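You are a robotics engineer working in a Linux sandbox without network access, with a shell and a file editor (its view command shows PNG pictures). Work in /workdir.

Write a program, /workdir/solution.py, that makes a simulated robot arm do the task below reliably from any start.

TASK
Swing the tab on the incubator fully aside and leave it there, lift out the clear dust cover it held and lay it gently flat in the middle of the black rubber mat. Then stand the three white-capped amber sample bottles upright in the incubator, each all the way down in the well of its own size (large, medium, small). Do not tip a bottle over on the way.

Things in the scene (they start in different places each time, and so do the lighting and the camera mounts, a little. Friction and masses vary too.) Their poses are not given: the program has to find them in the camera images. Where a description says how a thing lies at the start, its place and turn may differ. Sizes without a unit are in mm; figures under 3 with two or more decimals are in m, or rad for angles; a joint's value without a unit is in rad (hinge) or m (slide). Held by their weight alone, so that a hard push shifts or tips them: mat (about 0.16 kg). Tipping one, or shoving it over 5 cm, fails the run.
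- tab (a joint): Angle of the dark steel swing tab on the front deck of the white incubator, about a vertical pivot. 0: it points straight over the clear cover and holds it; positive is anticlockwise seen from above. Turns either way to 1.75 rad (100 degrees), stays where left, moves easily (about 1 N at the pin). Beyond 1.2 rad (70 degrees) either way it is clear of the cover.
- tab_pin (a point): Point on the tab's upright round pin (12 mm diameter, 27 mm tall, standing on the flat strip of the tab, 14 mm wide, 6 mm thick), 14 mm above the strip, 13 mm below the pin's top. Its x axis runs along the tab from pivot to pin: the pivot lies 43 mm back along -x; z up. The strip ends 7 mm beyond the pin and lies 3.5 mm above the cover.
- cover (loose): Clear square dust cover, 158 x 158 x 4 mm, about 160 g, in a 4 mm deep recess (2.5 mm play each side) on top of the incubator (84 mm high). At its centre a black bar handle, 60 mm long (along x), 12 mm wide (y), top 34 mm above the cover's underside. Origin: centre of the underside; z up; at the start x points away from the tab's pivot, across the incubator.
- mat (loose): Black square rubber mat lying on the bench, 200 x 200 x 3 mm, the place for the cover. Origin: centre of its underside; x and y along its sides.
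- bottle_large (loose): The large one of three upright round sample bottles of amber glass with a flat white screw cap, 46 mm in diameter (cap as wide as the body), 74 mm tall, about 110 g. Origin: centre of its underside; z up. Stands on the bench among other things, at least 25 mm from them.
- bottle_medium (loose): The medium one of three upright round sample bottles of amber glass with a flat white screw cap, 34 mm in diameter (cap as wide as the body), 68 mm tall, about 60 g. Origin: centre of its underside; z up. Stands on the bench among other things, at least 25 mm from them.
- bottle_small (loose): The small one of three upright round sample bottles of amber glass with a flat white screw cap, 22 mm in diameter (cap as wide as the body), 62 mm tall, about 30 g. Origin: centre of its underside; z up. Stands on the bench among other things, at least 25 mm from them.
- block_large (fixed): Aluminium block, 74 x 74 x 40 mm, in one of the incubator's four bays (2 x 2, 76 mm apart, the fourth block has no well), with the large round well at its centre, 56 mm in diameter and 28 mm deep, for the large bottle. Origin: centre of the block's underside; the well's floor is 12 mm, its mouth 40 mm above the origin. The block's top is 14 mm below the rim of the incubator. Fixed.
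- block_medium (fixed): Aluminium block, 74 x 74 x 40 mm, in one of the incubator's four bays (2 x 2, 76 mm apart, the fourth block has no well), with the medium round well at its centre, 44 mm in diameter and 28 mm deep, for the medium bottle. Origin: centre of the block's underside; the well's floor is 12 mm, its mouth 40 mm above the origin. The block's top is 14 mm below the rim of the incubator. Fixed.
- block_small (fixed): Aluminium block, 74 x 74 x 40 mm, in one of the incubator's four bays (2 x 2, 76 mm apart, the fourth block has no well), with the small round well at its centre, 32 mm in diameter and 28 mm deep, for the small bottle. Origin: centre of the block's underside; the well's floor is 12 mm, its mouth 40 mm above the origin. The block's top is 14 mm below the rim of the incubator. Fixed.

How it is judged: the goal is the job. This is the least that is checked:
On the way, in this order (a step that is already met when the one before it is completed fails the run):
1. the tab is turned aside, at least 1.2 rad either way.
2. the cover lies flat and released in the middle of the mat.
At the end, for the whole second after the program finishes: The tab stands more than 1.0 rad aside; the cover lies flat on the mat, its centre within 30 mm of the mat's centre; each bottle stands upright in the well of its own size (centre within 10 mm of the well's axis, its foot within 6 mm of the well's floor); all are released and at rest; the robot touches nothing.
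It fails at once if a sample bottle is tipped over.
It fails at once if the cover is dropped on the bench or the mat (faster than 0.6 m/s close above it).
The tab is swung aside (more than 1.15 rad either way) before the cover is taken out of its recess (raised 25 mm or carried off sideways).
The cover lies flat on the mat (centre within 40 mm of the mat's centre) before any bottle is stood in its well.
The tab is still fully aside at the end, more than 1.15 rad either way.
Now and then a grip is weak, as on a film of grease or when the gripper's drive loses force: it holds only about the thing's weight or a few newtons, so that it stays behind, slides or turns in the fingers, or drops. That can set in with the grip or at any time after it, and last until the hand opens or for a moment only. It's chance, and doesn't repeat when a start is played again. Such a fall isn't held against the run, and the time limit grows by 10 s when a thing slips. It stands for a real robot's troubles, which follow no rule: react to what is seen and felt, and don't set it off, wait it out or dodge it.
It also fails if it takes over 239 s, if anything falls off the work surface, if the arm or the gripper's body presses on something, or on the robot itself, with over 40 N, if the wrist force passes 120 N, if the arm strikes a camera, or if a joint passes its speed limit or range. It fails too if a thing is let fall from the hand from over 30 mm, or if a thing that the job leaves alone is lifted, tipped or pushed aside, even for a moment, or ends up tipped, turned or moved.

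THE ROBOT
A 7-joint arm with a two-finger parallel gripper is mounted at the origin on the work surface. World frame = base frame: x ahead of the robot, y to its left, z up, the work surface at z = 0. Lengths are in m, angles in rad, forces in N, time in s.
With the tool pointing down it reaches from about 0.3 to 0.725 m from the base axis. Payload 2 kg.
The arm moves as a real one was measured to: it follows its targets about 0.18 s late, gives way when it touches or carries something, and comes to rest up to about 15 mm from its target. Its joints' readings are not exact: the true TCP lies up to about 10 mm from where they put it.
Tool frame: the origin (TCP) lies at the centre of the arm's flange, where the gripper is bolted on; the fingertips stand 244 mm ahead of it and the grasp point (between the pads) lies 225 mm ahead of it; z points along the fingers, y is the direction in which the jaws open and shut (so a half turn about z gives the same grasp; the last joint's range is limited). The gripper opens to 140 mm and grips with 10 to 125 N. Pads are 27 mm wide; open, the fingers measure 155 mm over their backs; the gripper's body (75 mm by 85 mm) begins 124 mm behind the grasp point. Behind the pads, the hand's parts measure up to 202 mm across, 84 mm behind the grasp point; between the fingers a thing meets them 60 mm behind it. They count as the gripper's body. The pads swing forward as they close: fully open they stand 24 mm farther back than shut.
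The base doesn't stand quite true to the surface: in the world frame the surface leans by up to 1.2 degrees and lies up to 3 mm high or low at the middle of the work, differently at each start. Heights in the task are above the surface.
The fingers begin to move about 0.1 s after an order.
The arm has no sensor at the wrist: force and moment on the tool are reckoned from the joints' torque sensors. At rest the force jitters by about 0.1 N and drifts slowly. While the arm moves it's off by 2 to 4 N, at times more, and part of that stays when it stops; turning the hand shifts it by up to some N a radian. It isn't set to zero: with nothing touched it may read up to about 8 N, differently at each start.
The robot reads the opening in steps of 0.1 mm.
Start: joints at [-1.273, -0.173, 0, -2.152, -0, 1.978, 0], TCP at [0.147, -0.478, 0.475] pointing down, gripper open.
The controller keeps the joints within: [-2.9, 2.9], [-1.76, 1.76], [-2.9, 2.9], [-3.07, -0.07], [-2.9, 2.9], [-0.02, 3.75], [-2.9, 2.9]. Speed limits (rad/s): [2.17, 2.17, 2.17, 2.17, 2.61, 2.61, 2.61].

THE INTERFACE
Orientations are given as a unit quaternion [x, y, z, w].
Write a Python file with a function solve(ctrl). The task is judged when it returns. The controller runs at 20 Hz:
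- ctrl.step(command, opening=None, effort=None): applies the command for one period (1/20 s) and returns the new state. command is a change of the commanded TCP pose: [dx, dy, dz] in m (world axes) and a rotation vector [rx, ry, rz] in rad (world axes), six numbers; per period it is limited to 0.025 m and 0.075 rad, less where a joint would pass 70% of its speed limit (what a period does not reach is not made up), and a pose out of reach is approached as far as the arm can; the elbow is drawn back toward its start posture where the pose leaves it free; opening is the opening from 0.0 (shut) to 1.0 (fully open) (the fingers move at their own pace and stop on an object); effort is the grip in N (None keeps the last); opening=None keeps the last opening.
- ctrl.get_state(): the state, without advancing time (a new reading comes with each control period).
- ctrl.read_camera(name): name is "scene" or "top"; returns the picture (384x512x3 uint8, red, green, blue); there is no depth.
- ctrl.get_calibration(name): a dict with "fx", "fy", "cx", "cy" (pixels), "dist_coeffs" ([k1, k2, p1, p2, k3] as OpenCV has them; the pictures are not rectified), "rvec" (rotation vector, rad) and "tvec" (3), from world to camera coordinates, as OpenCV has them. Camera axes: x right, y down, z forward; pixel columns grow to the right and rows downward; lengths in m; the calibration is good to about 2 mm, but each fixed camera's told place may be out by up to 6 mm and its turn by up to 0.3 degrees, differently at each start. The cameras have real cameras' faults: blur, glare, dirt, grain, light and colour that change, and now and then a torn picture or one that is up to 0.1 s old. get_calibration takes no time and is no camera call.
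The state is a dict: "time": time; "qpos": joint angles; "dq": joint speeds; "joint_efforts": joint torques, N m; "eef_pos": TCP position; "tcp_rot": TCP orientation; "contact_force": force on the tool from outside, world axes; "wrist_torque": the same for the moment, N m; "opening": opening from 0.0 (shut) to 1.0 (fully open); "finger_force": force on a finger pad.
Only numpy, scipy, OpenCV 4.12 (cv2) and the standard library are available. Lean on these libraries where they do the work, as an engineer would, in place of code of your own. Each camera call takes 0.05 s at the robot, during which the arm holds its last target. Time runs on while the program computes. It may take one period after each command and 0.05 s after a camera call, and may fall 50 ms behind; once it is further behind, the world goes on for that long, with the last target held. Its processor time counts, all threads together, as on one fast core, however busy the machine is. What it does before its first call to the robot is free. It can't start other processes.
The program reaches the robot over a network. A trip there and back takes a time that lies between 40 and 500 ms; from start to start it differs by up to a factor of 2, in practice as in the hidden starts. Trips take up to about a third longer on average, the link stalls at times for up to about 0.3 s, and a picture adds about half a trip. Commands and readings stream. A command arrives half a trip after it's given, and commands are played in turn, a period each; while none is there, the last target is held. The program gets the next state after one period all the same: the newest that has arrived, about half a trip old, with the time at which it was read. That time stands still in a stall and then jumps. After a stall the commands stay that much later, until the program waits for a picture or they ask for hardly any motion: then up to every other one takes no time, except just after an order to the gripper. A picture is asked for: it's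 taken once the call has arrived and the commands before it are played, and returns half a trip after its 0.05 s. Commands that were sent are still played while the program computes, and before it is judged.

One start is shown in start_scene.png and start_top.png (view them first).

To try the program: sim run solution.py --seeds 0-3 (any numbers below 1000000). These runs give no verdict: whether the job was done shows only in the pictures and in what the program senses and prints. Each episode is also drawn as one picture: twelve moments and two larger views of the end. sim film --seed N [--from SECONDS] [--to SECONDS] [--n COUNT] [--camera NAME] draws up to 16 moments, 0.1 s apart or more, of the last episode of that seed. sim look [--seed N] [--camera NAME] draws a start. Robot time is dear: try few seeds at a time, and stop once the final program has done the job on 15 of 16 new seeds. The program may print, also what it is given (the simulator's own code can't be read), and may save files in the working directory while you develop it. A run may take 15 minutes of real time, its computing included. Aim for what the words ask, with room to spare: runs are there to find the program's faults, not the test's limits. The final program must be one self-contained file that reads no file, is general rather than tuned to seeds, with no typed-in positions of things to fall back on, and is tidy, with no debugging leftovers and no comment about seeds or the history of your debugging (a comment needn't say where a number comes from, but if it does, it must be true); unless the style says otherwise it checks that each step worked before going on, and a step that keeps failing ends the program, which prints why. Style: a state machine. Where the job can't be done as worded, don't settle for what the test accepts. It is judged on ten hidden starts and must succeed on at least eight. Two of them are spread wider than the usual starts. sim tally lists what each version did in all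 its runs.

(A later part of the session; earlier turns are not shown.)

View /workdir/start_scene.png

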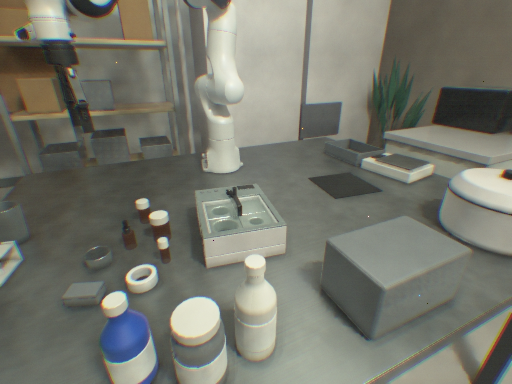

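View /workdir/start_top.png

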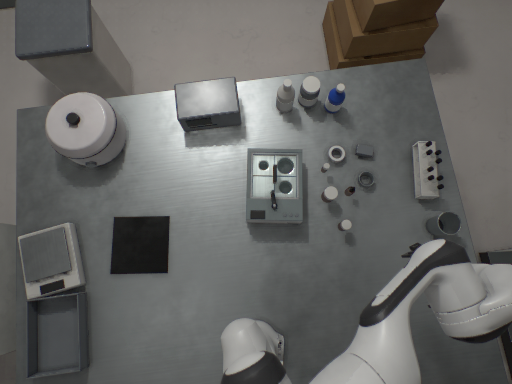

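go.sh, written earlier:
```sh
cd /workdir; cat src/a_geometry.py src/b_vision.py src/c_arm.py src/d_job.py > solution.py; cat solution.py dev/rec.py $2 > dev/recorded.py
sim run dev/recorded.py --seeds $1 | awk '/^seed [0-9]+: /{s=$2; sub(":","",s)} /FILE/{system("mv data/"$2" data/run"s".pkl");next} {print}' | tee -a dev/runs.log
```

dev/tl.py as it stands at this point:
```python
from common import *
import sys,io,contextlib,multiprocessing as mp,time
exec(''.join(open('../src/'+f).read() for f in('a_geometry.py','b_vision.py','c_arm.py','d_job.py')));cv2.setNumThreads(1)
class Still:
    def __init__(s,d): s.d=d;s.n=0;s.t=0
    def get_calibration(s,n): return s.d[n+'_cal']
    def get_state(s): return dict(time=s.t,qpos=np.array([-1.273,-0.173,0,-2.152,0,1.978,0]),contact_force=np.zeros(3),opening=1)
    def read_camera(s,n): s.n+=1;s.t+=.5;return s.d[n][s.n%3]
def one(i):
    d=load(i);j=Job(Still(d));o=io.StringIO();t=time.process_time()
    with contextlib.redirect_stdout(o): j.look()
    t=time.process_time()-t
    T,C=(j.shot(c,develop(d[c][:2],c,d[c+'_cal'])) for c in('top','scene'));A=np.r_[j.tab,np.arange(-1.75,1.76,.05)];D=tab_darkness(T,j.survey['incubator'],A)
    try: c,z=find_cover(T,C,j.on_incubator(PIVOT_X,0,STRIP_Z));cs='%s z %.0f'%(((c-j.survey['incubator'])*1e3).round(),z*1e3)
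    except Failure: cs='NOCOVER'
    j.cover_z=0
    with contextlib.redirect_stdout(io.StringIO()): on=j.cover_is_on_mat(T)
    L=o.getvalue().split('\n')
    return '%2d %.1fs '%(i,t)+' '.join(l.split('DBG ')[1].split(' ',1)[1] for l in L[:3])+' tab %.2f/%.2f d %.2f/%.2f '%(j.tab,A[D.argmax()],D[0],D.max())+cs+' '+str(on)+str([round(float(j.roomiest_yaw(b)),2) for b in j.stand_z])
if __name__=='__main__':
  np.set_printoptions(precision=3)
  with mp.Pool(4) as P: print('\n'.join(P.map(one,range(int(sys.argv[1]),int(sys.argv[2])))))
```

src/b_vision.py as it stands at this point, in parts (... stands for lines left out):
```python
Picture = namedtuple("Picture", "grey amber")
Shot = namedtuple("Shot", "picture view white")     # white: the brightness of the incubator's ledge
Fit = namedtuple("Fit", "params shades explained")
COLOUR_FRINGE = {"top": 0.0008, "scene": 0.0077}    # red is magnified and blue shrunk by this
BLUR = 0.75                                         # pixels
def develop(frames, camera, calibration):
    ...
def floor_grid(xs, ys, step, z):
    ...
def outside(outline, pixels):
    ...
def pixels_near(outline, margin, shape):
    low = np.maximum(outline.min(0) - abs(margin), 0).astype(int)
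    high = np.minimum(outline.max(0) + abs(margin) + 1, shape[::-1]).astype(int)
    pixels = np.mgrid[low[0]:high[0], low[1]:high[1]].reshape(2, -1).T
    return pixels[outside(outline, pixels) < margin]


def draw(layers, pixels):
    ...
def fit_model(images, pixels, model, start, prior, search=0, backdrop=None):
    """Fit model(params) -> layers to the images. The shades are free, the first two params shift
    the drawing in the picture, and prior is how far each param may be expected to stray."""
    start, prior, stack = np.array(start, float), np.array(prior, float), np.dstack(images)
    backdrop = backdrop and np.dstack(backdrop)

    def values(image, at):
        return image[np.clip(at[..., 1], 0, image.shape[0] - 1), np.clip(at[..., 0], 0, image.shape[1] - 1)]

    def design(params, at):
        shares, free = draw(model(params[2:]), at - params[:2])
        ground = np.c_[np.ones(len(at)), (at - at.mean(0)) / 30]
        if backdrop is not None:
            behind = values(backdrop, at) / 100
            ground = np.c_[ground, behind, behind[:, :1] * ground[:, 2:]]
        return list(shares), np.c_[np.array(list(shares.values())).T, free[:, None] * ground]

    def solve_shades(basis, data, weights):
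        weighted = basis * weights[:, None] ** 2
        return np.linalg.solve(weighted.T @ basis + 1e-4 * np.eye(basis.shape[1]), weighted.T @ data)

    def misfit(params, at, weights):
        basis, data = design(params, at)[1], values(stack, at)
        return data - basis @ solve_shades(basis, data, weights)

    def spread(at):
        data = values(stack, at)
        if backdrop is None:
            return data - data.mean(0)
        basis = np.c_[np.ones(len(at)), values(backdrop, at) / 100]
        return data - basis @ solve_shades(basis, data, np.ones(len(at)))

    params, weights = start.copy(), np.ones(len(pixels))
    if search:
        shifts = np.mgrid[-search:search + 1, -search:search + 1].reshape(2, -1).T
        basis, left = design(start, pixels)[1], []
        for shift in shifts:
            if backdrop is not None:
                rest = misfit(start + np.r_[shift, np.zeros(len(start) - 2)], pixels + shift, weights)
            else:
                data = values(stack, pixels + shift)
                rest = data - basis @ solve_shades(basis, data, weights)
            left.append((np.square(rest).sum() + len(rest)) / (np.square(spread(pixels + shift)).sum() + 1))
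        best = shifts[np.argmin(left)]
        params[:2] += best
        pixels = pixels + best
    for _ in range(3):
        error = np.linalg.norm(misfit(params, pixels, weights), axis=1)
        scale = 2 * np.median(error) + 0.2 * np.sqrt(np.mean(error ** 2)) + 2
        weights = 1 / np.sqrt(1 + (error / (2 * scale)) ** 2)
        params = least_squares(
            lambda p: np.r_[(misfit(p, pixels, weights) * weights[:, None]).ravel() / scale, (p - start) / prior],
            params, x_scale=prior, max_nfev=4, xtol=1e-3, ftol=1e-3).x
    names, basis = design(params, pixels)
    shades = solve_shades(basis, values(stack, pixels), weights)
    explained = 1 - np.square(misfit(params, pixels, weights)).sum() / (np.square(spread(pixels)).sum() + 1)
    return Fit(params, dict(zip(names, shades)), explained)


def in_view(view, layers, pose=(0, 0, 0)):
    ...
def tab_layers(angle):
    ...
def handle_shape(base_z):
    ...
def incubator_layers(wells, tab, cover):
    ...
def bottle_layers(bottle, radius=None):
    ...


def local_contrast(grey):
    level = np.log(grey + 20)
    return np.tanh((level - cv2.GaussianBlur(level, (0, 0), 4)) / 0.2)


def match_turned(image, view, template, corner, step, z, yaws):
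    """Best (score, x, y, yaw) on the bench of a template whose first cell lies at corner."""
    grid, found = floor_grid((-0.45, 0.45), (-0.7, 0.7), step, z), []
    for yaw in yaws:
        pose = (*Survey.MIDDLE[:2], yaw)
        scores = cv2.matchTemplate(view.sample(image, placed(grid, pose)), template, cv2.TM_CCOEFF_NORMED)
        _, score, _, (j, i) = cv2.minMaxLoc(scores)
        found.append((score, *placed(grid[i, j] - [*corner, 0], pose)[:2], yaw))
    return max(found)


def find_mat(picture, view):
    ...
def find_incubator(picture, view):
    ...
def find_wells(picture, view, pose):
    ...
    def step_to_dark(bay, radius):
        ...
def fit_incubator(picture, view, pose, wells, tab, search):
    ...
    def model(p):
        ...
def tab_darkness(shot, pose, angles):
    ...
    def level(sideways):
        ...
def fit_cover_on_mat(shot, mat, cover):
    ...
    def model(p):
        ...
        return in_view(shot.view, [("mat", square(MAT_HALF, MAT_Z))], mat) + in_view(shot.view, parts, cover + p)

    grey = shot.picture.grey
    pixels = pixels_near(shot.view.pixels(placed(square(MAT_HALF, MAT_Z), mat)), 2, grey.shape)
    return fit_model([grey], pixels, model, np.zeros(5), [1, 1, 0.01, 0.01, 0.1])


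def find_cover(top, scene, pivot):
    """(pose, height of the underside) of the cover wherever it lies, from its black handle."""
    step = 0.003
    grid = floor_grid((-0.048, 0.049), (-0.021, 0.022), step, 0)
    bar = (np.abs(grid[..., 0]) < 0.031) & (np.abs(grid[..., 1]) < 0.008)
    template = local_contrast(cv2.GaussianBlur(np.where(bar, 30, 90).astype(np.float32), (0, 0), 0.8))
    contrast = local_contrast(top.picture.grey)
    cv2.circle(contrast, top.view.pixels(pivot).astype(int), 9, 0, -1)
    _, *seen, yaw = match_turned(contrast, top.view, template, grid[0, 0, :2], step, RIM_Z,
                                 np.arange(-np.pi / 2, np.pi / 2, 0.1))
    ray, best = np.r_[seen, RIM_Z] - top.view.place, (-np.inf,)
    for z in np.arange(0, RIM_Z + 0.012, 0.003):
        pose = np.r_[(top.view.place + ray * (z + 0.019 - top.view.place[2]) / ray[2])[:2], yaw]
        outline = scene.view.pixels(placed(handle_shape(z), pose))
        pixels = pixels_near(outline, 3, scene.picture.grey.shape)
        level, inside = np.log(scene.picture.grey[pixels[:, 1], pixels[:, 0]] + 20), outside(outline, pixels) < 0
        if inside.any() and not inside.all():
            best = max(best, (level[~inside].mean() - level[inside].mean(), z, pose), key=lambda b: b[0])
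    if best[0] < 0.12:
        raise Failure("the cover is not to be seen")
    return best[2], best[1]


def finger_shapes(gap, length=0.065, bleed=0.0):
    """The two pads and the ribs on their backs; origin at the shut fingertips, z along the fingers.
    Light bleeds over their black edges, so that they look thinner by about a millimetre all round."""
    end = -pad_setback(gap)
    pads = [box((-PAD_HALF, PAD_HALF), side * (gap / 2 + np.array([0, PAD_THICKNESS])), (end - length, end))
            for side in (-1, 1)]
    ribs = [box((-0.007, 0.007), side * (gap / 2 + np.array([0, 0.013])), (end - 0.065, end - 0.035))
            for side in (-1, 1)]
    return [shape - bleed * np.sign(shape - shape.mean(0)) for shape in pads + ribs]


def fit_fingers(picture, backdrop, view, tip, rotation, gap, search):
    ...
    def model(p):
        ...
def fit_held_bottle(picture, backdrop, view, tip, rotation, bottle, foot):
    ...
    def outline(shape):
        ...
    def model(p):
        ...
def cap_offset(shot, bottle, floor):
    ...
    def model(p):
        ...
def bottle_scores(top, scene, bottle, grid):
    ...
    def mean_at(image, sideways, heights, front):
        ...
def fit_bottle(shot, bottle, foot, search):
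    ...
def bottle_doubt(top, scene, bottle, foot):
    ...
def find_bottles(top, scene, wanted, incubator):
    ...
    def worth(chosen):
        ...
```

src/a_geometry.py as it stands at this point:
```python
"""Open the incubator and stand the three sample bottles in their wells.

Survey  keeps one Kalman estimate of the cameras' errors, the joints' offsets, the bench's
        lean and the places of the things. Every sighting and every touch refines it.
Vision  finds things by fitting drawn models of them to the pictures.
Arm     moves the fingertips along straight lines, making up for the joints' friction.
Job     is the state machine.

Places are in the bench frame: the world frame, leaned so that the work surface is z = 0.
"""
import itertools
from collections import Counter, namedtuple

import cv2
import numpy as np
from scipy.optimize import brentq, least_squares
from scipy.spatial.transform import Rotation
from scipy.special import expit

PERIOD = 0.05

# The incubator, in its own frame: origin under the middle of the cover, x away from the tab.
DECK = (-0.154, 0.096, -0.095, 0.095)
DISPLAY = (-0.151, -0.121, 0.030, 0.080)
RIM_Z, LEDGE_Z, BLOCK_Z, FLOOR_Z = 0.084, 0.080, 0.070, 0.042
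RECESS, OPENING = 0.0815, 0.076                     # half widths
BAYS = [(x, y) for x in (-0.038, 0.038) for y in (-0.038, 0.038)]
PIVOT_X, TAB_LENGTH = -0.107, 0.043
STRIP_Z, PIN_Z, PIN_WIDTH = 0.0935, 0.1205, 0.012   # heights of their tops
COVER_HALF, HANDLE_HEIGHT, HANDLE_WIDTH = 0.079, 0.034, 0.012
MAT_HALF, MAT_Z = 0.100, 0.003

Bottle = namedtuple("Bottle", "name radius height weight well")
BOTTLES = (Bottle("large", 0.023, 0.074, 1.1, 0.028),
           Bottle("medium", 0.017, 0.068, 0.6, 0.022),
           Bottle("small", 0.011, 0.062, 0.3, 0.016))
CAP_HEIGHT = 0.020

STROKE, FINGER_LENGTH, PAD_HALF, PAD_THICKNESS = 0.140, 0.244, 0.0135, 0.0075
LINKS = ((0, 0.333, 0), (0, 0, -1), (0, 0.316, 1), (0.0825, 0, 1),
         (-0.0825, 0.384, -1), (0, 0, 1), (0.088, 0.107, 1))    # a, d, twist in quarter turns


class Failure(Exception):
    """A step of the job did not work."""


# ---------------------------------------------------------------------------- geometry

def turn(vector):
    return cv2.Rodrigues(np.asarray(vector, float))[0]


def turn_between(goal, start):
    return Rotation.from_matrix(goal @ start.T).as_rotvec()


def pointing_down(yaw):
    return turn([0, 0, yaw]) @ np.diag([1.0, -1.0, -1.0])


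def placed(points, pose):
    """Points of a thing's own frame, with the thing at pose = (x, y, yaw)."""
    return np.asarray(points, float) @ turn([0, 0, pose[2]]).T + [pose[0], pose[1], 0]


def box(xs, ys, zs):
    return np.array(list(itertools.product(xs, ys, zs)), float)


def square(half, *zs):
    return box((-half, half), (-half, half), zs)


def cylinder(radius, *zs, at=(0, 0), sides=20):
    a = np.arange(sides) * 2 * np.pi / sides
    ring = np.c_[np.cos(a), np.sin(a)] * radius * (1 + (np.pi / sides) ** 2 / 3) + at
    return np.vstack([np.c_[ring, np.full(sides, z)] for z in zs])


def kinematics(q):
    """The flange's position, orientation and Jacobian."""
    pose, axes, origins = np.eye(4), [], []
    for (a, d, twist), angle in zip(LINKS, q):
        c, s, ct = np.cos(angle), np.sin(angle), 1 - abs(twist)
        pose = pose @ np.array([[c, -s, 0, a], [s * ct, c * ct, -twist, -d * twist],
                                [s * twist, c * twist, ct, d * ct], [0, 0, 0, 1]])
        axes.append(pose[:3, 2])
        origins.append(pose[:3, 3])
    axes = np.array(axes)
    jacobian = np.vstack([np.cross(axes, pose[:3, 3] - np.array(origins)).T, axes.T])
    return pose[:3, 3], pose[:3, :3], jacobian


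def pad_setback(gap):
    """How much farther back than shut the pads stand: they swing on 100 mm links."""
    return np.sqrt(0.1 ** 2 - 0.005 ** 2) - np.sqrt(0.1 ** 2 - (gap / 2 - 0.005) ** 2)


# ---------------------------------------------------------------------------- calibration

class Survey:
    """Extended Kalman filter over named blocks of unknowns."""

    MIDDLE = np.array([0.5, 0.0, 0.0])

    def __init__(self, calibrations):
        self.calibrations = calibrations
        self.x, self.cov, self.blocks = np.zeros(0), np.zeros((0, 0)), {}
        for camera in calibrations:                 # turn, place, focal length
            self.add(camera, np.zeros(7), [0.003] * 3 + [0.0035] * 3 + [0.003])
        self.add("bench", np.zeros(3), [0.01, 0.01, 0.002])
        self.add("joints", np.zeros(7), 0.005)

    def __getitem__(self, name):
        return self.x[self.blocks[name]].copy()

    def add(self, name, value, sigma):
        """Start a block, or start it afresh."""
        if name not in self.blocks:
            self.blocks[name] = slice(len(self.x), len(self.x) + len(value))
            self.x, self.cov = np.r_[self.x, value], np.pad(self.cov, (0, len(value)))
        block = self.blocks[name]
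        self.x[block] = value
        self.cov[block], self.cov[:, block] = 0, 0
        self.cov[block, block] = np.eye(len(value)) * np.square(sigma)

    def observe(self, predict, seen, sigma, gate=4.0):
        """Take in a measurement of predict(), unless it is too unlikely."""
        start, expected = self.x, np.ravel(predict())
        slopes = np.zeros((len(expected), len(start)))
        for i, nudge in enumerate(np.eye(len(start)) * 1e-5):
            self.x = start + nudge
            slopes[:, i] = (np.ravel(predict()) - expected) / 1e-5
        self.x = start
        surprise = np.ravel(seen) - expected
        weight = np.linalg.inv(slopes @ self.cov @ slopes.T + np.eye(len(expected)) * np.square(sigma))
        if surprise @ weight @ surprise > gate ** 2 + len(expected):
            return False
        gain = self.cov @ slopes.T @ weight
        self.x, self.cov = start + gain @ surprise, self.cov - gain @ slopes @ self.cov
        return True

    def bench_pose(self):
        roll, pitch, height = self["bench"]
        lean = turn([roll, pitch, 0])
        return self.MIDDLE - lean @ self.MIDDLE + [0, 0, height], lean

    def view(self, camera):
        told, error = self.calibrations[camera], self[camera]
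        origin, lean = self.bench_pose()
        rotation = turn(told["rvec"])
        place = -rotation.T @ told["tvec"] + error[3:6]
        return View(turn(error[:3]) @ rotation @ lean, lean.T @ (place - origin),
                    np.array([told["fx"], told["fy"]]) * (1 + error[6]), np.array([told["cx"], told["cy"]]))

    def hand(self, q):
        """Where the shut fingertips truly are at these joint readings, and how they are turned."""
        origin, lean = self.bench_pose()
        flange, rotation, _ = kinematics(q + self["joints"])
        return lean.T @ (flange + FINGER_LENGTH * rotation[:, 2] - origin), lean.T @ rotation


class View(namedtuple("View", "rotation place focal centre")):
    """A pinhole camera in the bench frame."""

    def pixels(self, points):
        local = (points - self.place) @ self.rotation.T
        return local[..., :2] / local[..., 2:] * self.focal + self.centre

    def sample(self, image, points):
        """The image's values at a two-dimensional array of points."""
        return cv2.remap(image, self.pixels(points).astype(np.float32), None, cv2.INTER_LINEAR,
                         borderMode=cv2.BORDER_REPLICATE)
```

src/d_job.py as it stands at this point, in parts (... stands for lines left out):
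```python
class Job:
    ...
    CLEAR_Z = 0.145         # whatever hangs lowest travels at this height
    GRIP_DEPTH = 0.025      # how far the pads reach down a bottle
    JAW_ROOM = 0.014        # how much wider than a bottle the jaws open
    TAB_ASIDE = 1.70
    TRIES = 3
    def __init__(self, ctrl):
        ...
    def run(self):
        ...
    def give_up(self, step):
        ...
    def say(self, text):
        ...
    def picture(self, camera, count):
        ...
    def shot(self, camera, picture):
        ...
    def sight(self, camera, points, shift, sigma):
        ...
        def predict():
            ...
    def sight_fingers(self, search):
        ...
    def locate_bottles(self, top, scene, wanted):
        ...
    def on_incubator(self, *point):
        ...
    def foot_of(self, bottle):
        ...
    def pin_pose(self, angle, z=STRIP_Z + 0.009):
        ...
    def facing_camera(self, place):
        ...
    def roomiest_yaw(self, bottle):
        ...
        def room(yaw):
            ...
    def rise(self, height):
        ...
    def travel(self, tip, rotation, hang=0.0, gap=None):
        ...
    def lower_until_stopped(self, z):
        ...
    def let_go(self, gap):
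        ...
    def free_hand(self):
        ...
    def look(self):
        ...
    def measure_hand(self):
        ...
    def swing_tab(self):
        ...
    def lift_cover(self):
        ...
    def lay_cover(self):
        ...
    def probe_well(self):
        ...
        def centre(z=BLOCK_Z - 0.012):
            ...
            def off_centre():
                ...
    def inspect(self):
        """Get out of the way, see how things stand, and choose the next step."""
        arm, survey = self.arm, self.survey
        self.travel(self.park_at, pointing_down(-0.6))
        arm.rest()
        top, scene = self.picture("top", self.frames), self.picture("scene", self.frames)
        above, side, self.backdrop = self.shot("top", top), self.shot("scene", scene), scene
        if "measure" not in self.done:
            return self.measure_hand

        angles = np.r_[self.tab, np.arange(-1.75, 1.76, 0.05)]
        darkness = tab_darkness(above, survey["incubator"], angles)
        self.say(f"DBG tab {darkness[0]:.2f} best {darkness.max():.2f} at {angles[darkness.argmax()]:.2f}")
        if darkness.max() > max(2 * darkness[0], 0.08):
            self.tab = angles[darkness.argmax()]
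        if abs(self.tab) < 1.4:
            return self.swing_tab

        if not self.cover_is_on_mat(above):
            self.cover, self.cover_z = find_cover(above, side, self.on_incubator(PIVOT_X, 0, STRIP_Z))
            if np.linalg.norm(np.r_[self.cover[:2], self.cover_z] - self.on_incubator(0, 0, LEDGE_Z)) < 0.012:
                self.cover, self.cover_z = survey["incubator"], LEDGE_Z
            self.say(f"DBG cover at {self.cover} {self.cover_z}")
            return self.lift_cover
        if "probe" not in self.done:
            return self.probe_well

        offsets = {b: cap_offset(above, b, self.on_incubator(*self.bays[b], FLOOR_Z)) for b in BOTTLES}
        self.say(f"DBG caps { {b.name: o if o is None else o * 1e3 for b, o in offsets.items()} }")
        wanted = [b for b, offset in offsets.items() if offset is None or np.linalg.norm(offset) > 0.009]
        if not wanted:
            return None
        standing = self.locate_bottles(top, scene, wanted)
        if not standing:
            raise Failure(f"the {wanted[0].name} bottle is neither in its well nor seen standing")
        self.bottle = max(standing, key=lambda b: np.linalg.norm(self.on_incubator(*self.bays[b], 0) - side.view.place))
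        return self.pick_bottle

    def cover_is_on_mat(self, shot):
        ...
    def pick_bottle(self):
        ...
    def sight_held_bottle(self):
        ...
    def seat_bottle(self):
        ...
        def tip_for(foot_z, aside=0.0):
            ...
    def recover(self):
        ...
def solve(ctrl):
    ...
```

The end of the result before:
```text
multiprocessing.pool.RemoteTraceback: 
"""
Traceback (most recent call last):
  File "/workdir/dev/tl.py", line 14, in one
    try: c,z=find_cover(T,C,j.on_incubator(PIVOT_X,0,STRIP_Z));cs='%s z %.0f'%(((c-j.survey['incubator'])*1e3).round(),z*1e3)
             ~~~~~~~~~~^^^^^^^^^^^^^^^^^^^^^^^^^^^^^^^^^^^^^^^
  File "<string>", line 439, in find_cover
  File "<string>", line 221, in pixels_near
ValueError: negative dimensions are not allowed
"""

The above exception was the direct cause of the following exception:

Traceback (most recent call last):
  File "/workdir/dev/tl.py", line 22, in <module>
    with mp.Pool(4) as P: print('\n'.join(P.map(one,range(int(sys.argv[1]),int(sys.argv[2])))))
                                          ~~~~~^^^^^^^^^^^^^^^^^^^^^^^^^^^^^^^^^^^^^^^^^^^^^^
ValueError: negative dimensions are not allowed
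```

```bash
cd /workdir/src; python3 - <<'E'
s=open('b_vision.py').read()
s=s.replace('''    low = np.maximum(outline.min(0) - abs(margin), 0).astype(int)
    high = np.minimum(outline.max(0) + abs(margin) + 1, shape[::-1]).astype(int)
    pixels = np.mgrid[low[0]:high[0], low[1]:high[1]].reshape(2, -1).T
    return pixels[outside(outline, pixels) < margin]
''','''    low = np.clip(outline.min(0) - abs(margin), 0, shape[::-1]).astype(int)
    high = np.clip(outline.max(0) + abs(margin) + 1, 0, shape[::-1]).astype(int)
    pixels = np.mgrid[low[0]:high[0], low[1]:high[1]].reshape(2, -1).T
    return pixels[outside(outline, pixels) < margin]
''')
s=s.replace('''    start, prior, stack = np.array(start''','''    if len(pixels) < 20:
        return Fit(np.array(start, float), defaultdict(lambda: np.zeros(len(images))), 0.0)
    start, prior, stack = np.array(start''')
s=s.replace("def match_turned(image, view, template, corner, step, z, yaws):","def match_turned(image, view, template, corner, step, z, yaws, method=cv2.TM_CCOEFF_NORMED):").replace("template, cv2.TM_CCOEFF_NORMED)\n        _, score","template, method)\n        _, score")
i=s.index("def find_cover");j=s.index("    ray, best")
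s=s[:i]+'''def find_cover(top, scene, incubator, tab, mat):
    """(pose, height of the underside) of the cover, anywhere from the incubator to the mat."""
    step = 0.003
    grid = floor_grid((-0.042, 0.043), (-0.018, 0.019), step, 0)
    bar = (np.abs(grid[..., 0]) < 0.031) & (np.abs(grid[..., 1]) < 0.008)
    template = local_contrast(cv2.GaussianBlur(np.where(bar, 30, 90).astype(np.float32), (0, 0), 0.8))
    route = np.vstack([placed(square(0.13, RIM_Z), incubator), placed(square(0.17, 0), mat)])
    regions = [(1, route), (0, placed(np.vstack([shape for _, shape in tab_layers(tab)]), incubator)),
               (0, placed(box(DISPLAY[:2], DISPLAY[2:], [RIM_Z]), incubator))]
    mask = np.zeros_like(top.picture.grey)
    for value, region in regions:
        cv2.fillConvexPoly(mask, cv2.convexHull(top.view.pixels(region).round().astype(np.int32)), value)
    _, *seen, yaw = match_turned(local_contrast(top.picture.grey) * mask, top.view, template, grid[0, 0, :2],
                                 step, RIM_Z, np.arange(-np.pi / 2, np.pi / 2, 0.1), cv2.TM_CCOEFF)
'''+s[j:]
open('b_vision.py','w').write(s)
s=open('a_geometry.py').read().replace("Counter, namedtuple","Counter, defaultdict, namedtuple");open('a_geometry.py','w').write(s)
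s=open('d_job.py').read().replace("find_cover(above, side, self.on_incubator(PIVOT_X, 0, STRIP_Z))",'find_cover(above, side, survey["incubator"], self.tab, survey["mat"])');open('d_job.py','w').write(s)
E
cd ../dev; sed -i "s/find_cover(T,C,j.on_incubator(PIVOT_X,0,STRIP_Z))/find_cover(T,C,j.survey['incubator'],j.tab,j.survey['mat'])/" tl.py; OMP_NUM_THREADS=1 python3 tl.py 0 48
```

```text
 0 3.1s 2.08 [ 0.362 -0.316  0.   ] 1.87 [ 0.676 -0.22   0.   ] 2.11 [ 0.562 -0.224  0.   ] tab 0.25/0.25 d 0.28/0.29 [-141.  364.  324.] z 51 False[0.0, 0.0, 0.0]
 1 3.0s 2.08 [ 0.56  -0.422  0.   ] 1.55 [ 0.346 -0.35   0.   ] 1.67 [ 0.446 -0.382  0.   ] tab -0.02/-0.05 d 0.39/0.40 [ 2. -1. 50.] z 81 False[0.0, 0.0, 0.0]
 2 2.9s 2.25 [ 0.628 -0.22   0.   ] 2.09 [ 0.366 -0.284  0.   ] 1.88 [ 0.56  -0.432  0.   ] tab -0.05/-0.10 d 0.40/0.43 [  2.  -1. -11.] z 81 False[0.0, 0.0, 0.0]
 3 3.1s 2.24 [ 0.46  -0.328  0.   ] 2.20 [ 0.304 -0.336  0.   ] 2.35 [ 0.544 -0.316  0.   ] tab -0.05/-0.10 d 0.58/0.60 [ 1. -1. -7.] z 81 False[0.0, 0.0, 0.0]
 4 3.1s 1.88 [ 0.514 -0.37   0.   ] 1.72 [ 0.342 -0.302  0.   ] 1.77 [ 0.572 -0.284  0.   ] tab 0.00/0.00 d 0.57/0.57 [-0. -0.  7.] z 84 False[0.0, 0.0, 0.0]
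 5 2.9s 1.91 [ 0.55  -0.416  0.   ] 1.88 [ 0.346 -0.356  0.   ] 2.21 [ 0.478 -0.228  0.   ] tab -0.17/-0.25 d 0.50/0.52 [ 3.  1. 18.] z 81 False[0.0, 0.0, 0.0]
 6 3.2s 2.27 [ 0.49  -0.428  0.   ] 1.77 [ 0.444 -0.164  0.   ] 1.32 [ 0.448 -0.248  0.   ] tab -0.20/-0.20 d 0.64/0.64 [  1.  -1. -28.] z 81 False[0.0, 0.25, 0.0]
 7 3.1s 2.34 [ 0.57  -0.324  0.   ] 2.31 [ 0.39  -0.278  0.   ] 2.11 [ 0.394 -0.156  0.   ] tab -0.05/-0.10 d 0.55/0.58 [-2. -0. 34.] z 81 False[0.0, 0.0, 0.0]
 8 2.9s 1.90 [ 0.56 -0.14  0.  ] 1.85 [ 0.412 -0.356  0.   ] 1.91 [ 0.568 -0.308  0.   ] tab -0.04/-0.05 d 0.61/0.61 [  3.   0. -82.] z 81 False[0.0, 0.0, 0.0]
 9 3.2s 2.26 [ 0.572 -0.384  0.   ] 2.18 [ 0.582 -0.226  0.   ] 1.94 [ 0.536 -0.436  0.   ] tab 0.09/0.00 d 0.49/0.55 [ 2.  1. 21.] z 81 False[0.0, 0.0, 0.25]
10 3.0s 2.28 [ 0.304 -0.338  0.   ] 2.23 [ 0.378 -0.292  0.   ] 2.01 [ 0.402 -0.406  0.   ] tab -0.13/-0.20 d 0.44/0.46 [  1.  -2. -25.] z 84 False[0.0, 0.0, 0.0]
11 3.2s 1.73 [ 0.434 -0.36   0.   ] 1.05 [ 0.372 -0.208  0.   ] 1.90 [ 0.49  -0.332  0.   ] tab -0.10/-0.05 d 0.28/0.30 [-0.  2. 19.] z 81 False[0.0, 0.0, 0.0]
12 2.9s 2.15 [ 0.608 -0.25   0.   ] 1.43 [ 0.486 -0.436  0.   ] 1.32 [ 0.308 -0.336  0.   ] tab 0.09/0.15 d 0.47/0.49 [-164.   67. 1566.] z 33 False[0.0, 0.0, 0.0]
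13 2.9s 2.30 [ 0.656 -0.286  0.   ] 2.26 [ 0.466 -0.29   0.   ] 2.04 [ 0.508 -0.344  0.   ] tab -0.25/-0.30 d 0.37/0.41 NOCOVER False[0.0, 0.0, 0.0]
14 3.1s 2.19 [ 0.346 -0.28   0.   ] 1.51 [ 0.478 -0.38   0.   ] 1.12 [ 0.55  -0.244  0.   ] tab -0.15/-0.10 d 0.44/0.45 [ -1.   1. -14.] z 81 False[0.0, 0.0, 0.0]
15 2.8s 1.66 [ 0.426 -0.488  0.   ] 1.23 [ 0.566 -0.292  0.   ] 1.21 [ 0.612 -0.344  0.   ] tab -0.06/-0.05 d 0.42/0.42 [ 1.  1. 11.] z 81 False[0.0, 0.0, 0.0]
16 2.9s 0.95 [ 0.336 -0.338  0.   ] 1.29 [ 0.406 -0.346  0.   ] 2.02 [ 0.526 -0.288  0.   ] tab 0.18/0.25 d 0.48/0.52 [ 0.  2. -4.] z 81 False[0.0, 0.0, 0.0]
17 2.9s 2.15 [ 0.362 -0.302  0.   ] 1.78 [ 0.476 -0.39   0.   ] 1.33 [ 0.378 -0.426  0.   ] tab -0.09/-0.15 d 0.53/0.55 [  2.  -1. -24.] z 81 False[0.0, 0.0, 0.0]
18 3.4s 1.04 [ 0.502 -0.292  0.   ] 1.17 [ 0.544 -0.224  0.   ] 1.26 [ 0.366 -0.29   0.   ] tab -0.07/-0.10 d 0.46/0.47 [  3.  -1. -15.] z 81 False[0.0, 0.0, 0.0]
19 3.0s 1.54 [ 0.456 -0.312  0.   ] 2.13 [ 0.584 -0.362  0.   ] 2.04 [ 0.538 -0.218  0.   ] tab 0.02/0.02 d 0.49/0.49 [1. 3. 2.] z 78 False[0.0, 0.0, 0.0]
20 3.1s 2.05 [ 0.488 -0.296  0.   ] 1.47 [ 0.444 -0.464  0.   ] 1.66 [ 0.446 -0.394  0.   ] tab -0.00/-0.00 d 0.58/0.58 [ 2.  1. 26.] z 81 False[0.0, 0.0, 0.0]
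21 2.8s 1.99 [ 0.462 -0.126  0.   ] 2.24 [ 0.556 -0.298  0.   ] 2.03 [ 0.296 -0.298  0.   ] tab 0.05/-0.05 d 0.39/0.44 [ 2. -0. 98.] z 81 False[0.0, 0.0, 0.0]
22 3.0s 2.08 [ 0.464 -0.49   0.   ] 2.17 [ 0.486 -0.29   0.   ] 1.91 [ 0.596 -0.206  0.   ] tab 0.16/0.15 d 0.57/0.58 [ 1. -0. 68.] z 81 False[0.0, 0.0, 0.0]
23 3.0s 1.59 [ 0.598 -0.322  0.   ] 1.79 [ 0.474 -0.432  0.   ] 2.02 [ 0.336 -0.254  0.   ] tab 0.20/0.20 d 0.20/0.20 NOCOVER False[0.0, 0.0, 0.0]
24 2.9s 2.39 [ 0.53  -0.212  0.   ] 1.97 [ 0.464 -0.402  0.   ] 2.13 [ 0.544 -0.344  0.   ] tab 0.07/0.07 d 0.46/0.46 [-207.  304.  221.] z 0 False[0.0, 0.0, 0.0]
25 3.0s 1.54 [ 0.42  -0.342  0.   ] 1.24 [ 0.478 -0.394  0.   ] 1.81 [ 0.37  -0.294  0.   ] tab 0.08/0.08 d 0.37/0.37 [ -0.   2. -15.] z 81 False[0.0, 0.0, 0.0]
26 3.0s 2.08 [ 0.522 -0.208  0.   ] 2.06 [ 0.37  -0.298  0.   ] 1.75 [ 0.504 -0.282  0.   ] tab 0.11/0.11 d 0.56/0.56 [ 1. -1. 40.] z 81 False[0.0, 0.0, 0.0]
27 2.9s 1.92 [ 0.524 -0.298  0.   ] 2.08 [ 0.52 -0.43  0.  ] 1.97 [ 0.45  -0.254  0.   ] tab -0.18/-0.20 d 0.79/0.80 [ 0. -1. -3.] z 81 False[0.0, 0.0, 0.0]
28 2.9s 1.93 [ 0.456 -0.162  0.   ] 1.79 [ 0.394 -0.404  0.   ] 1.42 [ 0.454 -0.306  0.   ] tab 0.03/0.05 d 0.38/0.38 [ 2. -1. 10.] z 81 False[0.0, 0.0, 0.0]
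29 2.9s 2.18 [ 0.458 -0.26   0.   ] 1.96 [ 0.498 -0.386  0.   ] 2.00 [ 0.416 -0.326  0.   ] tab 0.06/0.00 d 0.22/0.26 [-1.  2. 19.] z 81 False[0.0, 0.0, 0.0]
30 3.0s 1.57 [ 0.576 -0.378  0.   ] 1.50 [ 0.464 -0.266  0.   ] 1.68 [ 0.59  -0.284  0.   ] tab 0.26/0.30 d 0.45/0.47 [  3.   1. -11.] z 81 False[0.0, 0.0, 0.0]
31 3.0s 1.82 [ 0.62  -0.288  0.   ] 2.27 [ 0.476 -0.146  0.   ] 2.00 [ 0.316 -0.278  0.   ] tab 0.05/0.05 d 0.62/0.62 [ 1. -0. 41.] z 84 False[0.0, 0.0, 0.0]
32 2.9s 2.31 [ 0.508 -0.414  0.   ] 2.28 [ 0.37  -0.286  0.   ] 2.08 [ 0.566 -0.31   0.   ] tab -0.22/-0.30 d 0.26/0.28 [ 2. -0. -4.] z 81 False[0.0, 0.0, 0.0]
33 3.2s 2.33 [ 0.5   -0.256  0.   ] 2.09 [ 0.44  -0.416  0.   ] 0.65 [ 0.368 -0.232  0.   ] tab -0.16/-0.20 d 0.45/0.47 [ 3. -2. 33.] z 81 False[0.0, 0.0, 0.0]
34 3.1s 2.12 [ 0.596 -0.134  0.   ] 1.61 [ 0.534 -0.296  0.   ] 2.12 [ 0.324 -0.292  0.   ] tab -0.23/-0.23 d 0.56/0.56 [  3.   2. -30.] z 81 False[0.0, 0.0, 0.0]
35 3.0s 1.93 [ 0.528 -0.208  0.   ] 2.08 [ 0.482 -0.492  0.   ] 2.00 [ 0.496 -0.382  0.   ] tab 0.22/0.25 d 0.58/0.60 [ 3. -0. 48.] z 81 False[0.0, 0.0, 0.0]
36 3.1s 2.15 [ 0.38  -0.378  0.   ] 2.11 [ 0.508 -0.358  0.   ] 1.75 [ 0.588 -0.34   0.   ] tab -0.03/-0.05 d 0.59/0.60 [ -0.   1. -32.] z 81 False[0.0, 0.0, 0.0]
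37 2.8s 2.05 [ 0.416 -0.396  0.   ] 1.89 [ 0.342 -0.31   0.   ] 2.14 [ 0.49  -0.146  0.   ] tab -0.11/-0.25 d 0.46/0.54 [  4.   0. -55.] z 81 False[0.0, 0.0, 0.0]
38 2.8s 1.49 [ 0.538 -0.182  0.   ] 1.40 [ 0.434 -0.342  0.   ] 1.38 [ 0.432 -0.244  0.   ] tab 0.04/0.05 d 0.67/0.68 NOCOVER False[-0.75, 0.0, 0.0]
39 3.0s 1.13 [ 0.644 -0.142  0.   ] 1.67 [ 0.556 -0.458  0.   ] 1.27 [ 0.486 -0.18   0.   ] tab 0.19/0.19 d 0.08/0.08 NOCOVER False[0.0, 0.0, 0.0]
40 2.9s 2.35 [ 0.506 -0.188  0.   ] 1.93 [ 0.334 -0.28   0.   ] 1.81 [ 0.378 -0.228  0.   ] tab -0.07/-0.15 d 0.50/0.52 [ 2. -1.  7.] z 81 False[0.0, 0.0, 0.0]
41 3.0s 1.67 [ 0.604 -0.34   0.   ] 2.18 [ 0.506 -0.392  0.   ] 1.65 [ 0.448 -0.232  0.   ] tab 0.20/0.25 d 0.29/0.29 [-0. -0.  2.] z 81 False[0.0, 0.0, 0.0]
42 3.0s 1.65 [ 0.588 -0.268  0.   ] 2.21 [ 0.456 -0.272  0.   ] 2.04 [ 0.502 -0.196  0.   ] tab -0.00/0.00 d 0.40/0.40 [ 1.  0. 54.] z 81 False[0.0, 0.0, -1.0]
43 2.8s 2.30 [ 0.618 -0.296  0.   ] 2.22 [ 0.514 -0.206  0.   ] 1.90 [ 0.446 -0.344  0.   ] tab -0.21/-0.25 d 0.59/0.61 [ 2.  1. -7.] z 81 False[0.0, 0.0, 0.0]
44 3.1s 2.18 [ 0.314 -0.336  0.   ] 2.25 [ 0.414 -0.256  0.   ] 2.11 [ 0.486 -0.29   0.   ] tab 0.22/0.20 d 0.56/0.57 NOCOVER False[0.0, 0.0, 0.0]
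45 3.0s 2.04 [ 0.554 -0.28   0.   ] 1.95 [ 0.454 -0.36   0.   ] 1.95 [ 0.568 -0.346  0.   ] tab -0.09/-0.09 d 0.52/0.52 [  2.   1. 100.] z 81 False[0.0, 0.0, -0.25]
46 2.9s 2.09 [ 0.348 -0.354  0.   ] 1.66 [ 0.446 -0.322  0.   ] 1.29 [ 0.566 -0.25   0.   ] tab 0.02/0.00 d 0.40/0.40 [  2.   0. -24.] z 81 False[0.0, 0.0, 0.0]
47 3.0s 2.22 [ 0.41  -0.176  0.   ] 2.32 [ 0.482 -0.344  0.   ] 2.10 [ 0.564 -0.434  0.   ] tab 0.21/0.10 d 0.13/0.19 [  1.  -2. -17.] z 84 False[0.0, 0.0, 0.0]
```

```bash
cd /workdir/src; python3 - <<'E'
s=open('b_vision.py').read()
s=s.replace("def match_turned(image, view, template, corner, step, z, yaws, method=cv2.TM_CCOEFF_NORMED):","def match_turned(image, view, template, corner, step, z, yaws):").replace("template, method)\n        _, score","template, cv2.TM_CCOEFF_NORMED)\n        _, score")
i=s.index("def find_cover");j=s.index("def finger_shapes")
s=s[:i]+'''def find_cover(top, scene, incubator, tab, mat):
    """(pose, height of the underside) of the cover, anywhere from the incubator to the mat.
    From above its handle is a dark bar; the side view tells how high up that line of sight it is."""
    route = np.vstack([placed(square(0.12, 0), incubator), placed(square(0.16, 0), mat)])[:, :2]
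    grid = floor_grid(*np.array([route.min(0), route.max(0)]).T, 0.003, RIM_Z)
    places = grid[..., :2].reshape(-1, 2)
    tab_shape = placed(np.vstack([shape for _, shape in tab_layers(tab)]), incubator)[:, :2]
    possible = ((outside(route, places) < 0) & (outside(tab_shape, places) > 0.012)).reshape(grid.shape[:2])
    level = top.view.sample(np.log(top.picture.grey + 20), grid)
    yaws, bars = np.arange(-np.pi / 2, np.pi / 2, 0.1), []
    for yaw in yaws:
        def mean_over(xs, ys):
            kernel = np.zeros((33, 33), np.float32)
            np.add.at(kernel, tuple((placed(box(xs, ys, [0]), (0, 0, yaw))[:, :2] / 0.003 + 16.5).astype(int).T), 1)
            return cv2.filter2D(level, -1, kernel / kernel.sum())

        along, across = np.linspace(-0.026, 0.026, 18), (-0.003, 0, 0.003)
        bar = mean_over(along, across)
        flanks = np.minimum(mean_over(along, (0.015, 0.018)), mean_over(along, (-0.015, -0.018)))
        bars.append((0.7 * flanks + 0.3 * mean_over((-0.042, -0.039, 0.039, 0.042), across) - bar) * possible)
    best_yaw, bars, found = yaws[np.argmax(bars, axis=0)], np.max(bars, axis=0), []
    side_level = np.log(scene.picture.grey + 20)
    for _ in range(5):
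        peak = np.unravel_index(bars.argmax(), bars.shape)
        ray = grid[peak] - top.view.place
        for z in np.arange(0, RIM_Z + 0.012, 0.003):
            pose = np.r_[(grid[peak] + ray * (z + 0.019 - RIM_Z) / ray[2])[:2], best_yaw[peak]]
            outline = scene.view.pixels(placed(handle_shape(z), pose))
            pixels = pixels_near(outline, 3, side_level.shape)
            values, inside = side_level[pixels[:, 1], pixels[:, 0]], outside(outline, pixels) < 0
            if inside.any() and not inside.all():
                contrast = np.percentile(values[~inside], 35) - np.percentile(values[inside], 65)
                found.append((min(contrast, bars[peak]) + 0.3 * (contrast + bars[peak]), z, pose))
        bars[np.linalg.norm(grid - grid[peak], axis=2) < 0.03] = -1
    score, z, pose = max(found, key=lambda f: f[0], default=(0, 0, None))
    if score < 0.15:
        raise Failure("the cover is not to be seen")
    return pose, z


'''+s[j:]
open('b_vision.py','w').write(s)
E
cd ../dev; OMP_NUM_THREADS=1 python3 tl.py 0 48 | sed 's/.* d [-0-9.\/]* //; s/False.*//' | paste - - - -;  bash go.sh 3,18,38,39 | sed 's/DBG //'
```

```text
[ 3.  0. 24.] z 84 	[  4.   2. -50.] z 81 	[  3.   2. -11.] z 81 	[-0. -0. -7.] z 81 
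[ 5. -1.  7.] z 84 	[  5.   0. 118.] z 81 	[ 1.  1. 72.] z 81 	[ -2.   0. -66.] z 81 
[  2.   2. -82.] z 78 	[ 3.  1. 21.] z 81 	[  3.  -2. -25.] z 84 	[  0.   0. -81.] z 81 
[  1.   0. -34.] z 81 	[-2. -2. 24.] z 81 	[ -2.   2. -14.] z 81 	[ 4.  0. 11.] z 81 
[   0.    0. -104.] z 81 	[ 3.  0. 76.] z 81 	[  3.  -1. -15.] z 81 	[  2.   3. 102.] z 78 
[ 1.  1. 26.] z 81 	[ 4.  1. -2.] z 81 	[ 0.  0. 68.] z 81 	[ -4.   2. -18.] z 81 
[ -1.   1. 121.] z 81 	[ 2. -0. 85.] z 84 	[  3.  -1. -60.] z 78 	[-3.  0. 97.] z 81 
[ 2.  3. 10.] z 78 	[ -0.   0. 119.] z 81 	[ 1.  2. 89.] z 81 	[ 2. -0. 41.] z 84 
[ 3. -1. 96.] z 84 	[ 3. -2. 33.] z 81 	[  0.   1. -30.] z 84 	[  3.   1. -52.] z 84 
[-4.  1. 68.] z 81 	[ 3.  0. 45.] z 81 	[ -1.  -0. -22.] z 78 	NOCOVER 
[-1.  1.  7.] z 81 	[-0. -0.  2.] z 84 	[-0.  0. 54.] z 81 	[ 3.  1. -7.] z 78 
[ 1. -2. 38.] z 84 	[ 3. -0.  0.] z 78 	[ 1. -1. 76.] z 81 	[  2.  -1. -17.] z 84 
seed 3: ran (106.51 s, 4.21 s of it while the program computed)
  peaks (forces smoothed over 0.04 s; joint_speed as a share of its limit): {'wrist_N': 8.87, 'joint_speed': 0.51}
  printed:
    [  4.0 s] large 2.24 [ 0.46  -0.328  0.   ]
    [  4.0 s] medium 2.20 [ 0.304 -0.336  0.   ]
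    [  4.0 s] small 2.35 [ 0.544 -0.316  0.   ]
    [  4.0 s] trip 0.41113333333333335 inc [ 0.6432 -0.1319  0.0355] tab -0.05404517376046117
    [ 11.3 s] fingers [ 3.3385 -0.0461  0.0008] 0.95
    [ 13.8 s] touch 0.0042
    [ 23.4 s] tab 1.71 [-0.0065  0.0472  0.101 ]
    [ 24.6 s] the tab is aside
    [ 38.6 s] mat -0.0023
    [ 49.4 s] probe span 0.8 off -2.5 z 1.5
    [ 52.7 s] probe span 1.5 off 1.0 z 1.5
    [ 60.6 s] tab 0.19 best 0.23 at 1.75
    [ 60.6 s] cover [0.5079 0.2637 0.0173 0.0046 0.0531] 0.75 {'handle': 90, 'cover': 96, 'mat': 58}
    [ 60.6 s] cover at [ 0.6045 -0.0934 -1.3708] 0.057
    [ 67.7 s] lift_cover failed: the fingers closed to 0 mm, not 12 mm
    [ 77.2 s] tab 0.18 best 0.22 at 1.75
    [ 77.2 s] cover [0.5064 0.2643 0.0193 0.004  0.0508] 0.75 {'handle': 90, 'cover': 96, 'mat': 58}
    [ 77.2 s] cover at [ 0.6054 -0.0935 -1.3708] 0.054
    [ 84.7 s] lift_cover failed: the fingers closed to 0 mm, not 12 mm
    [ 94.8 s] tab 0.19 best 0.23 at 1.75
    [ 94.8 s] cover [0.5055 0.2608 0.0193 0.0039 0.0506] 0.75 {'handle': 90, 'cover': 96, 'mat': 59}
    [ 94.8 s] cover at [ 0.6054 -0.0935 -1.3708] 0.054
    [102.5 s] lift_cover failed: the fingers closed to 0 mm, not 12 mm
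    [104.7 s] giving up: lift_cover failed 3 times
seed 18: ran (155.67 s, 9.09 s of it while the program computed)
  peaks (forces smoothed over 0.04 s; joint_speed as a share of its limit): {'wrist_N': 10.33, 'joint_speed': 0.5}
  printed:
    [  4.8 s] large 1.04 [ 0.502 -0.292  0.   ]
    [  4.8 s] medium 1.17 [ 0.544 -0.224  0.   ]
    [  4.8 s] small 1.26 [ 0.366 -0.29   0.   ]
    [  4.8 s] trip 0.49999999999999983 inc [ 0.53    0.0613 -0.1561] tab -0.06515775522819621
    [ 12.6 s] fingers [2.5314 1.7539 0.0011] 0.97
    [ 15.8 s] touch 0.0027
    [ 25.6 s] tab 1.64 [-0.003   0.0434  0.1006]
    [ 26.8 s] the tab is aside
    [ 40.4 s] mat -0.0029
    [ 50.5 s] probe span 1.0 off 0.6 z 0.3
    [ 54.0 s] probe span 0.5 off 1.6 z 1.3
    [ 62.3 s] tab 0.34 best 0.34 at 1.64
    [ 62.3 s] cover [ 0.7102  0.7696  0.0059 -0.0023 -0.0111] 0.95 {'handle': 90, 'cover': 144, 'mat': 73}
    [ 62.3 s] caps {'large': None, 'medium': None, 'small': None}
    [ 62.3 s] large 1.11 [ 0.5   -0.294  0.   ]
    [ 62.3 s] medium 1.17 [ 0.542 -0.226  0.   ]
    [ 62.3 s] small 1.25 [ 0.366 -0.292  0.   ]
    [ 68.6 s] fingers [-0.0328 -0.4076  0.0008] 0.96
    [ 79.2 s] held [-0.1733 -0.0767  1.1446 -3.0179 -0.0132] 0.96
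    [ 82.6 s] mouth [ 0.3693 -0.5617 -0.6017]
    [ 84.2 s] seat -0.7
    [ 85.6 s] the medium bottle stands on its well's floor
    [ 93.2 s] tab 0.35 best 0.35 at 1.64
    [ 93.2 s] cover [ 0.7085  0.7687  0.0058 -0.0027 -0.0113] 0.95 {'handle': 90, 'cover': 144, 'mat': 73}
    [ 93.2 s] caps {'large': None, 'medium': array([0.4427, 0.4969]), 'small': None}
    [ 93.2 s] large 1.13 [ 0.5   -0.294  0.   ]
    [ 93.2 s] small 1.25 [ 0.366 -0.292  0.   ]
    [ 98.8 s] fingers [ 0.2147 -0.0031  0.0007] 0.96
    [109.2 s] held [-0.0647 -0.2237  3.1381  0.4108  0.0481] 0.90
    [112.8 s] mouth [ 0.1169 -0.4247 -0.7948]
    [114.4 s] seat 0.1
    [115.8 s] the large bottle stands on its well's floor
    [123.3 s] tab 0.35 best 0.35 at 1.64
    [123.3 s] cover [ 0.7104  0.7676  0.0056 -0.0028 -0.0112] 0.95 {'handle': 90, 'cover': 144, 'mat': 73}
    [123.3 s] caps {'large': array([-0.2002, -1.7143]), 'medium': array([0.4673, 0.5203]), 'small': None}
    [123.3 s] small 1.38 [ 0.366 -0.294  0.   ]
    [128.8 s] fingers [0.3091 0.2409 0.0009] 0.97
    [139.7 s] held [-0.298  -0.2578  4.496   0.0564  0.0473] 0.96
    [143.1 s] mouth [ 0.1672 -0.7385 -0.4674]
    [144.8 s] seat 4.4
    [146.0 s] the small bottle stands on its well's floor
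    [153.9 s] tab 0.35 best 0.35 at 1.64
    [153.9 s] cover [ 0.7135  0.7706  0.0052 -0.0033 -0.0112] 0.95 {'handle': 90, 'cover': 144, 'mat': 73}
    [153.9 s] caps {'large': array([-0.1991, -1.7267]), 'medium': array([0.4816, 0.4893]), 'small': array([0.9903, 0.8351])}
    [153.9 s] done: the tab is aside, the cover is on the mat and the bottles are in their wells
seed 38: ran (155.33 s, 7.97 s of it while the program computed)
  peaks (forces smoothed over 0.04 s; joint_speed as a share of its limit): {'wrist_N': 9.79, 'joint_speed': 0.5}
  printed:
    [  5.1 s] large 1.49 [ 0.538 -0.182  0.   ]
    [  5.1 s] medium 1.40 [ 0.434 -0.342  0.   ]
    [  5.1 s] small 1.38 [ 0.432 -0.244  0.   ]
    [  5.1 s] trip 0.4943999999999999 inc [ 0.5516 -0.0272  0.0533] tab 0.0394929994427797
    [ 12.9 s] fingers [1.0639 0.917  0.001 ] 0.91
    [ 15.9 s] touch 0.0018
    [ 25.8 s] tab 1.64 [-0.0026  0.0389  0.1006]
    [ 26.9 s] the tab is aside
    [ 41.5 s] mat -0.0013
    [ 52.1 s] probe span 0.9 off 2.1 z 0.8
    [ 55.6 s] probe span 0.5 off 2.2 z 1.6
    [ 63.8 s] tab 0.17 best 0.36 at 1.75
    [ 63.8 s] cover [ 1.4326  1.3211  0.0082 -0.0015 -0.0056] 0.92 {'handle': 37, 'cover': 60, 'mat': 25}
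    [ 63.8 s] caps {'large': None, 'medium': None, 'small': None}
    [ 63.8 s] large 1.53 [ 0.538 -0.186  0.   ]
    [ 63.8 s] medium 1.54 [ 0.434 -0.344  0.   ]
    [ 63.8 s] small 1.52 [ 0.434 -0.246  0.   ]
    [ 69.5 s] fingers [0.914  0.7294 0.001 ] 0.81
    [ 80.0 s] held [ 0.1645 -0.3532  0.4384  0.1591  0.0653] 0.92
    [ 83.4 s] mouth [ 0.2491 -0.3153 -0.2954]
    [ 85.0 s] seat 1.1
    [ 86.4 s] the medium bottle stands on its well's floor
    [ 94.2 s] tab 0.35 best 0.35 at 1.75
    [ 94.2 s] cover [ 1.4153  1.3169  0.0066 -0.0003 -0.0054] 0.92 {'handle': 37, 'cover': 60, 'mat': 25}
    [ 94.2 s] caps {'large': None, 'medium': array([ 1.7211, -1.3018]), 'small': None}
    [ 94.2 s] large 1.45 [ 0.538 -0.184  0.   ]
    [ 94.2 s] small 1.48 [ 0.432 -0.246  0.   ]
    [ 99.5 s] fingers [-0.1554 -0.0903  0.0009] 0.85
    [110.0 s] held [ 0.2861 -0.4004  1.3144 -1.9073  0.0517] 0.94
    [113.8 s] mouth [-0.0894 -0.4982 -0.7673]
    [115.4 s] seat 1.0
    [116.7 s] the large bottle stands on its well's floor
    [124.5 s] tab 0.36 best 0.36 at 1.75
    [124.5 s] cover [ 1.4168  1.3179  0.0067 -0.0007 -0.0053] 0.92 {'handle': 36, 'cover': 59, 'mat': 25}
    [124.5 s] caps {'large': array([-0.0358, -0.1765]), 'medium': array([ 1.6576, -1.3116]), 'small': None}
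    [124.5 s] small 1.50 [ 0.432 -0.246  0.   ]
    [129.0 s] fingers [0.689  0.6544 0.0018] 0.84
    [139.3 s] held [ 0.3297 -0.0744 -0.0707 -1.3148 -0.0123] 0.90
    [142.8 s] mouth [-0.157  -0.1553 -0.4233]
    [144.5 s] seat 2.3
    [145.8 s] the small bottle stands on its well's floor
    [153.6 s] tab 0.35 best 0.35 at 1.75
    [153.6 s] cover [ 1.4164  1.3192  0.0063 -0.0007 -0.0056] 0.92 {'handle': 36, 'cover': 59, 'mat': 25}
    [153.6 s] caps {'large': array([-0.0406, -0.2216]), 'medium': array([ 1.6269, -1.3517]), 'small': array([1.3193, 1.1706])}
    [153.6 s] done: the tab is aside, the cover is on the mat and the bottles are in their wells
seed 39: ran (116.67 s, 6.0 s of it while the program computed)
  peaks (forces smoothed over 0.04 s; joint_speed as a share of its limit): {'wrist_N': 9.93, 'joint_speed': 0.51}
  printed:
    [  4.1 s] large 1.13 [ 0.644 -0.142  0.   ]
    [  4.1 s] medium 1.67 [ 0.556 -0.458  0.   ]
    [  4.1 s] small 1.27 [ 0.486 -0.18   0.   ]
    [  4.1 s] trip 0.41113333333333335 inc [ 0.5748  0.0353 -0.0799] tab 0.18686117729832777
    [ 11.3 s] fingers [2.874  0.943  0.0011] 0.92
    [ 14.2 s] touch 0.0046
    [ 23.6 s] tab 1.67 [-0.0044  0.0457  0.1012]
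    [ 24.8 s] the tab is aside
    [ 38.8 s] mat 0.0010
    [ 48.4 s] probe span -0.4 off -3.8 z 1.5
    [ 51.9 s] probe span 1.7 off 3.0 z 1.2
    [ 59.5 s] tab 0.08 best 0.08 at 1.67
    [ 59.5 s] cover [-0.543   0.464   0.0024 -0.0053 -0.0094] 0.95 {'handle': 41, 'cover': 61, 'mat': 25}
    [ 59.5 s] caps {'large': None, 'medium': array([-5.3698, -2.0427]), 'small': None}
    [ 59.5 s] large 1.10 [ 0.642 -0.144  0.   ]
    [ 59.5 s] small 1.31 [ 0.486 -0.182  0.   ]
    [ 64.8 s] fingers [ 0.2197 -0.5895  0.0006] 0.88
    [ 75.0 s] held [ 0.3726 -0.1588 -0.629  -2.4384  0.0662] 0.89
    [ 78.3 s] mouth [ 0.2864 -0.2562 -0.1953]
    [ 79.8 s] seat -0.1
    [ 81.0 s] the large bottle stands on its well's floor
    [ 88.0 s] tab 0.08 best 0.08 at 1.67
    [ 88.0 s] cover [-0.5454  0.4641  0.0019 -0.0051 -0.0089] 0.95 {'handle': 40, 'cover': 61, 'mat': 25}
    [ 88.0 s] caps {'large': array([4.0006, 0.4376]), 'medium': array([-5.3514, -2.081 ]), 'small': None}
    [ 88.0 s] small 1.35 [ 0.484 -0.182  0.   ]
    [ 92.5 s] fingers [0.4346 0.5278 0.0018] 0.93
    [102.2 s] held [ 0.1364 -0.2152  1.9877 -2.2468 -0.0054] 0.96
    [105.4 s] mouth [-0.237  -0.3607 -0.4672]
    [106.8 s] seat 1.1
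    [107.8 s] the small bottle stands on its well's floor
    [114.9 s] tab 0.08 best 0.08 at 1.67
    [114.9 s] cover [-0.5389  0.46    0.0012 -0.0051 -0.0087] 0.95 {'handle': 40, 'cover': 61, 'mat': 25}
    [114.9 s] caps {'large': array([3.9996, 0.4289]), 'medium': array([-5.3877, -2.1488]), 'small': array([ 2.3285, -0.7998])}
    [114.9 s] done: the tab is aside, the cover is on the mat and the bottles are in their wells
seed 3 drawn, picture: /workdir/pics/film_60_3.png
seed 18 drawn, picture: /workdir/pics/film_60_18.png
seed 38 drawn, picture: /workdir/pics/film_60_38.png
seed 39 drawn, picture: /workdir/pics/film_60_39.png
4 run
```

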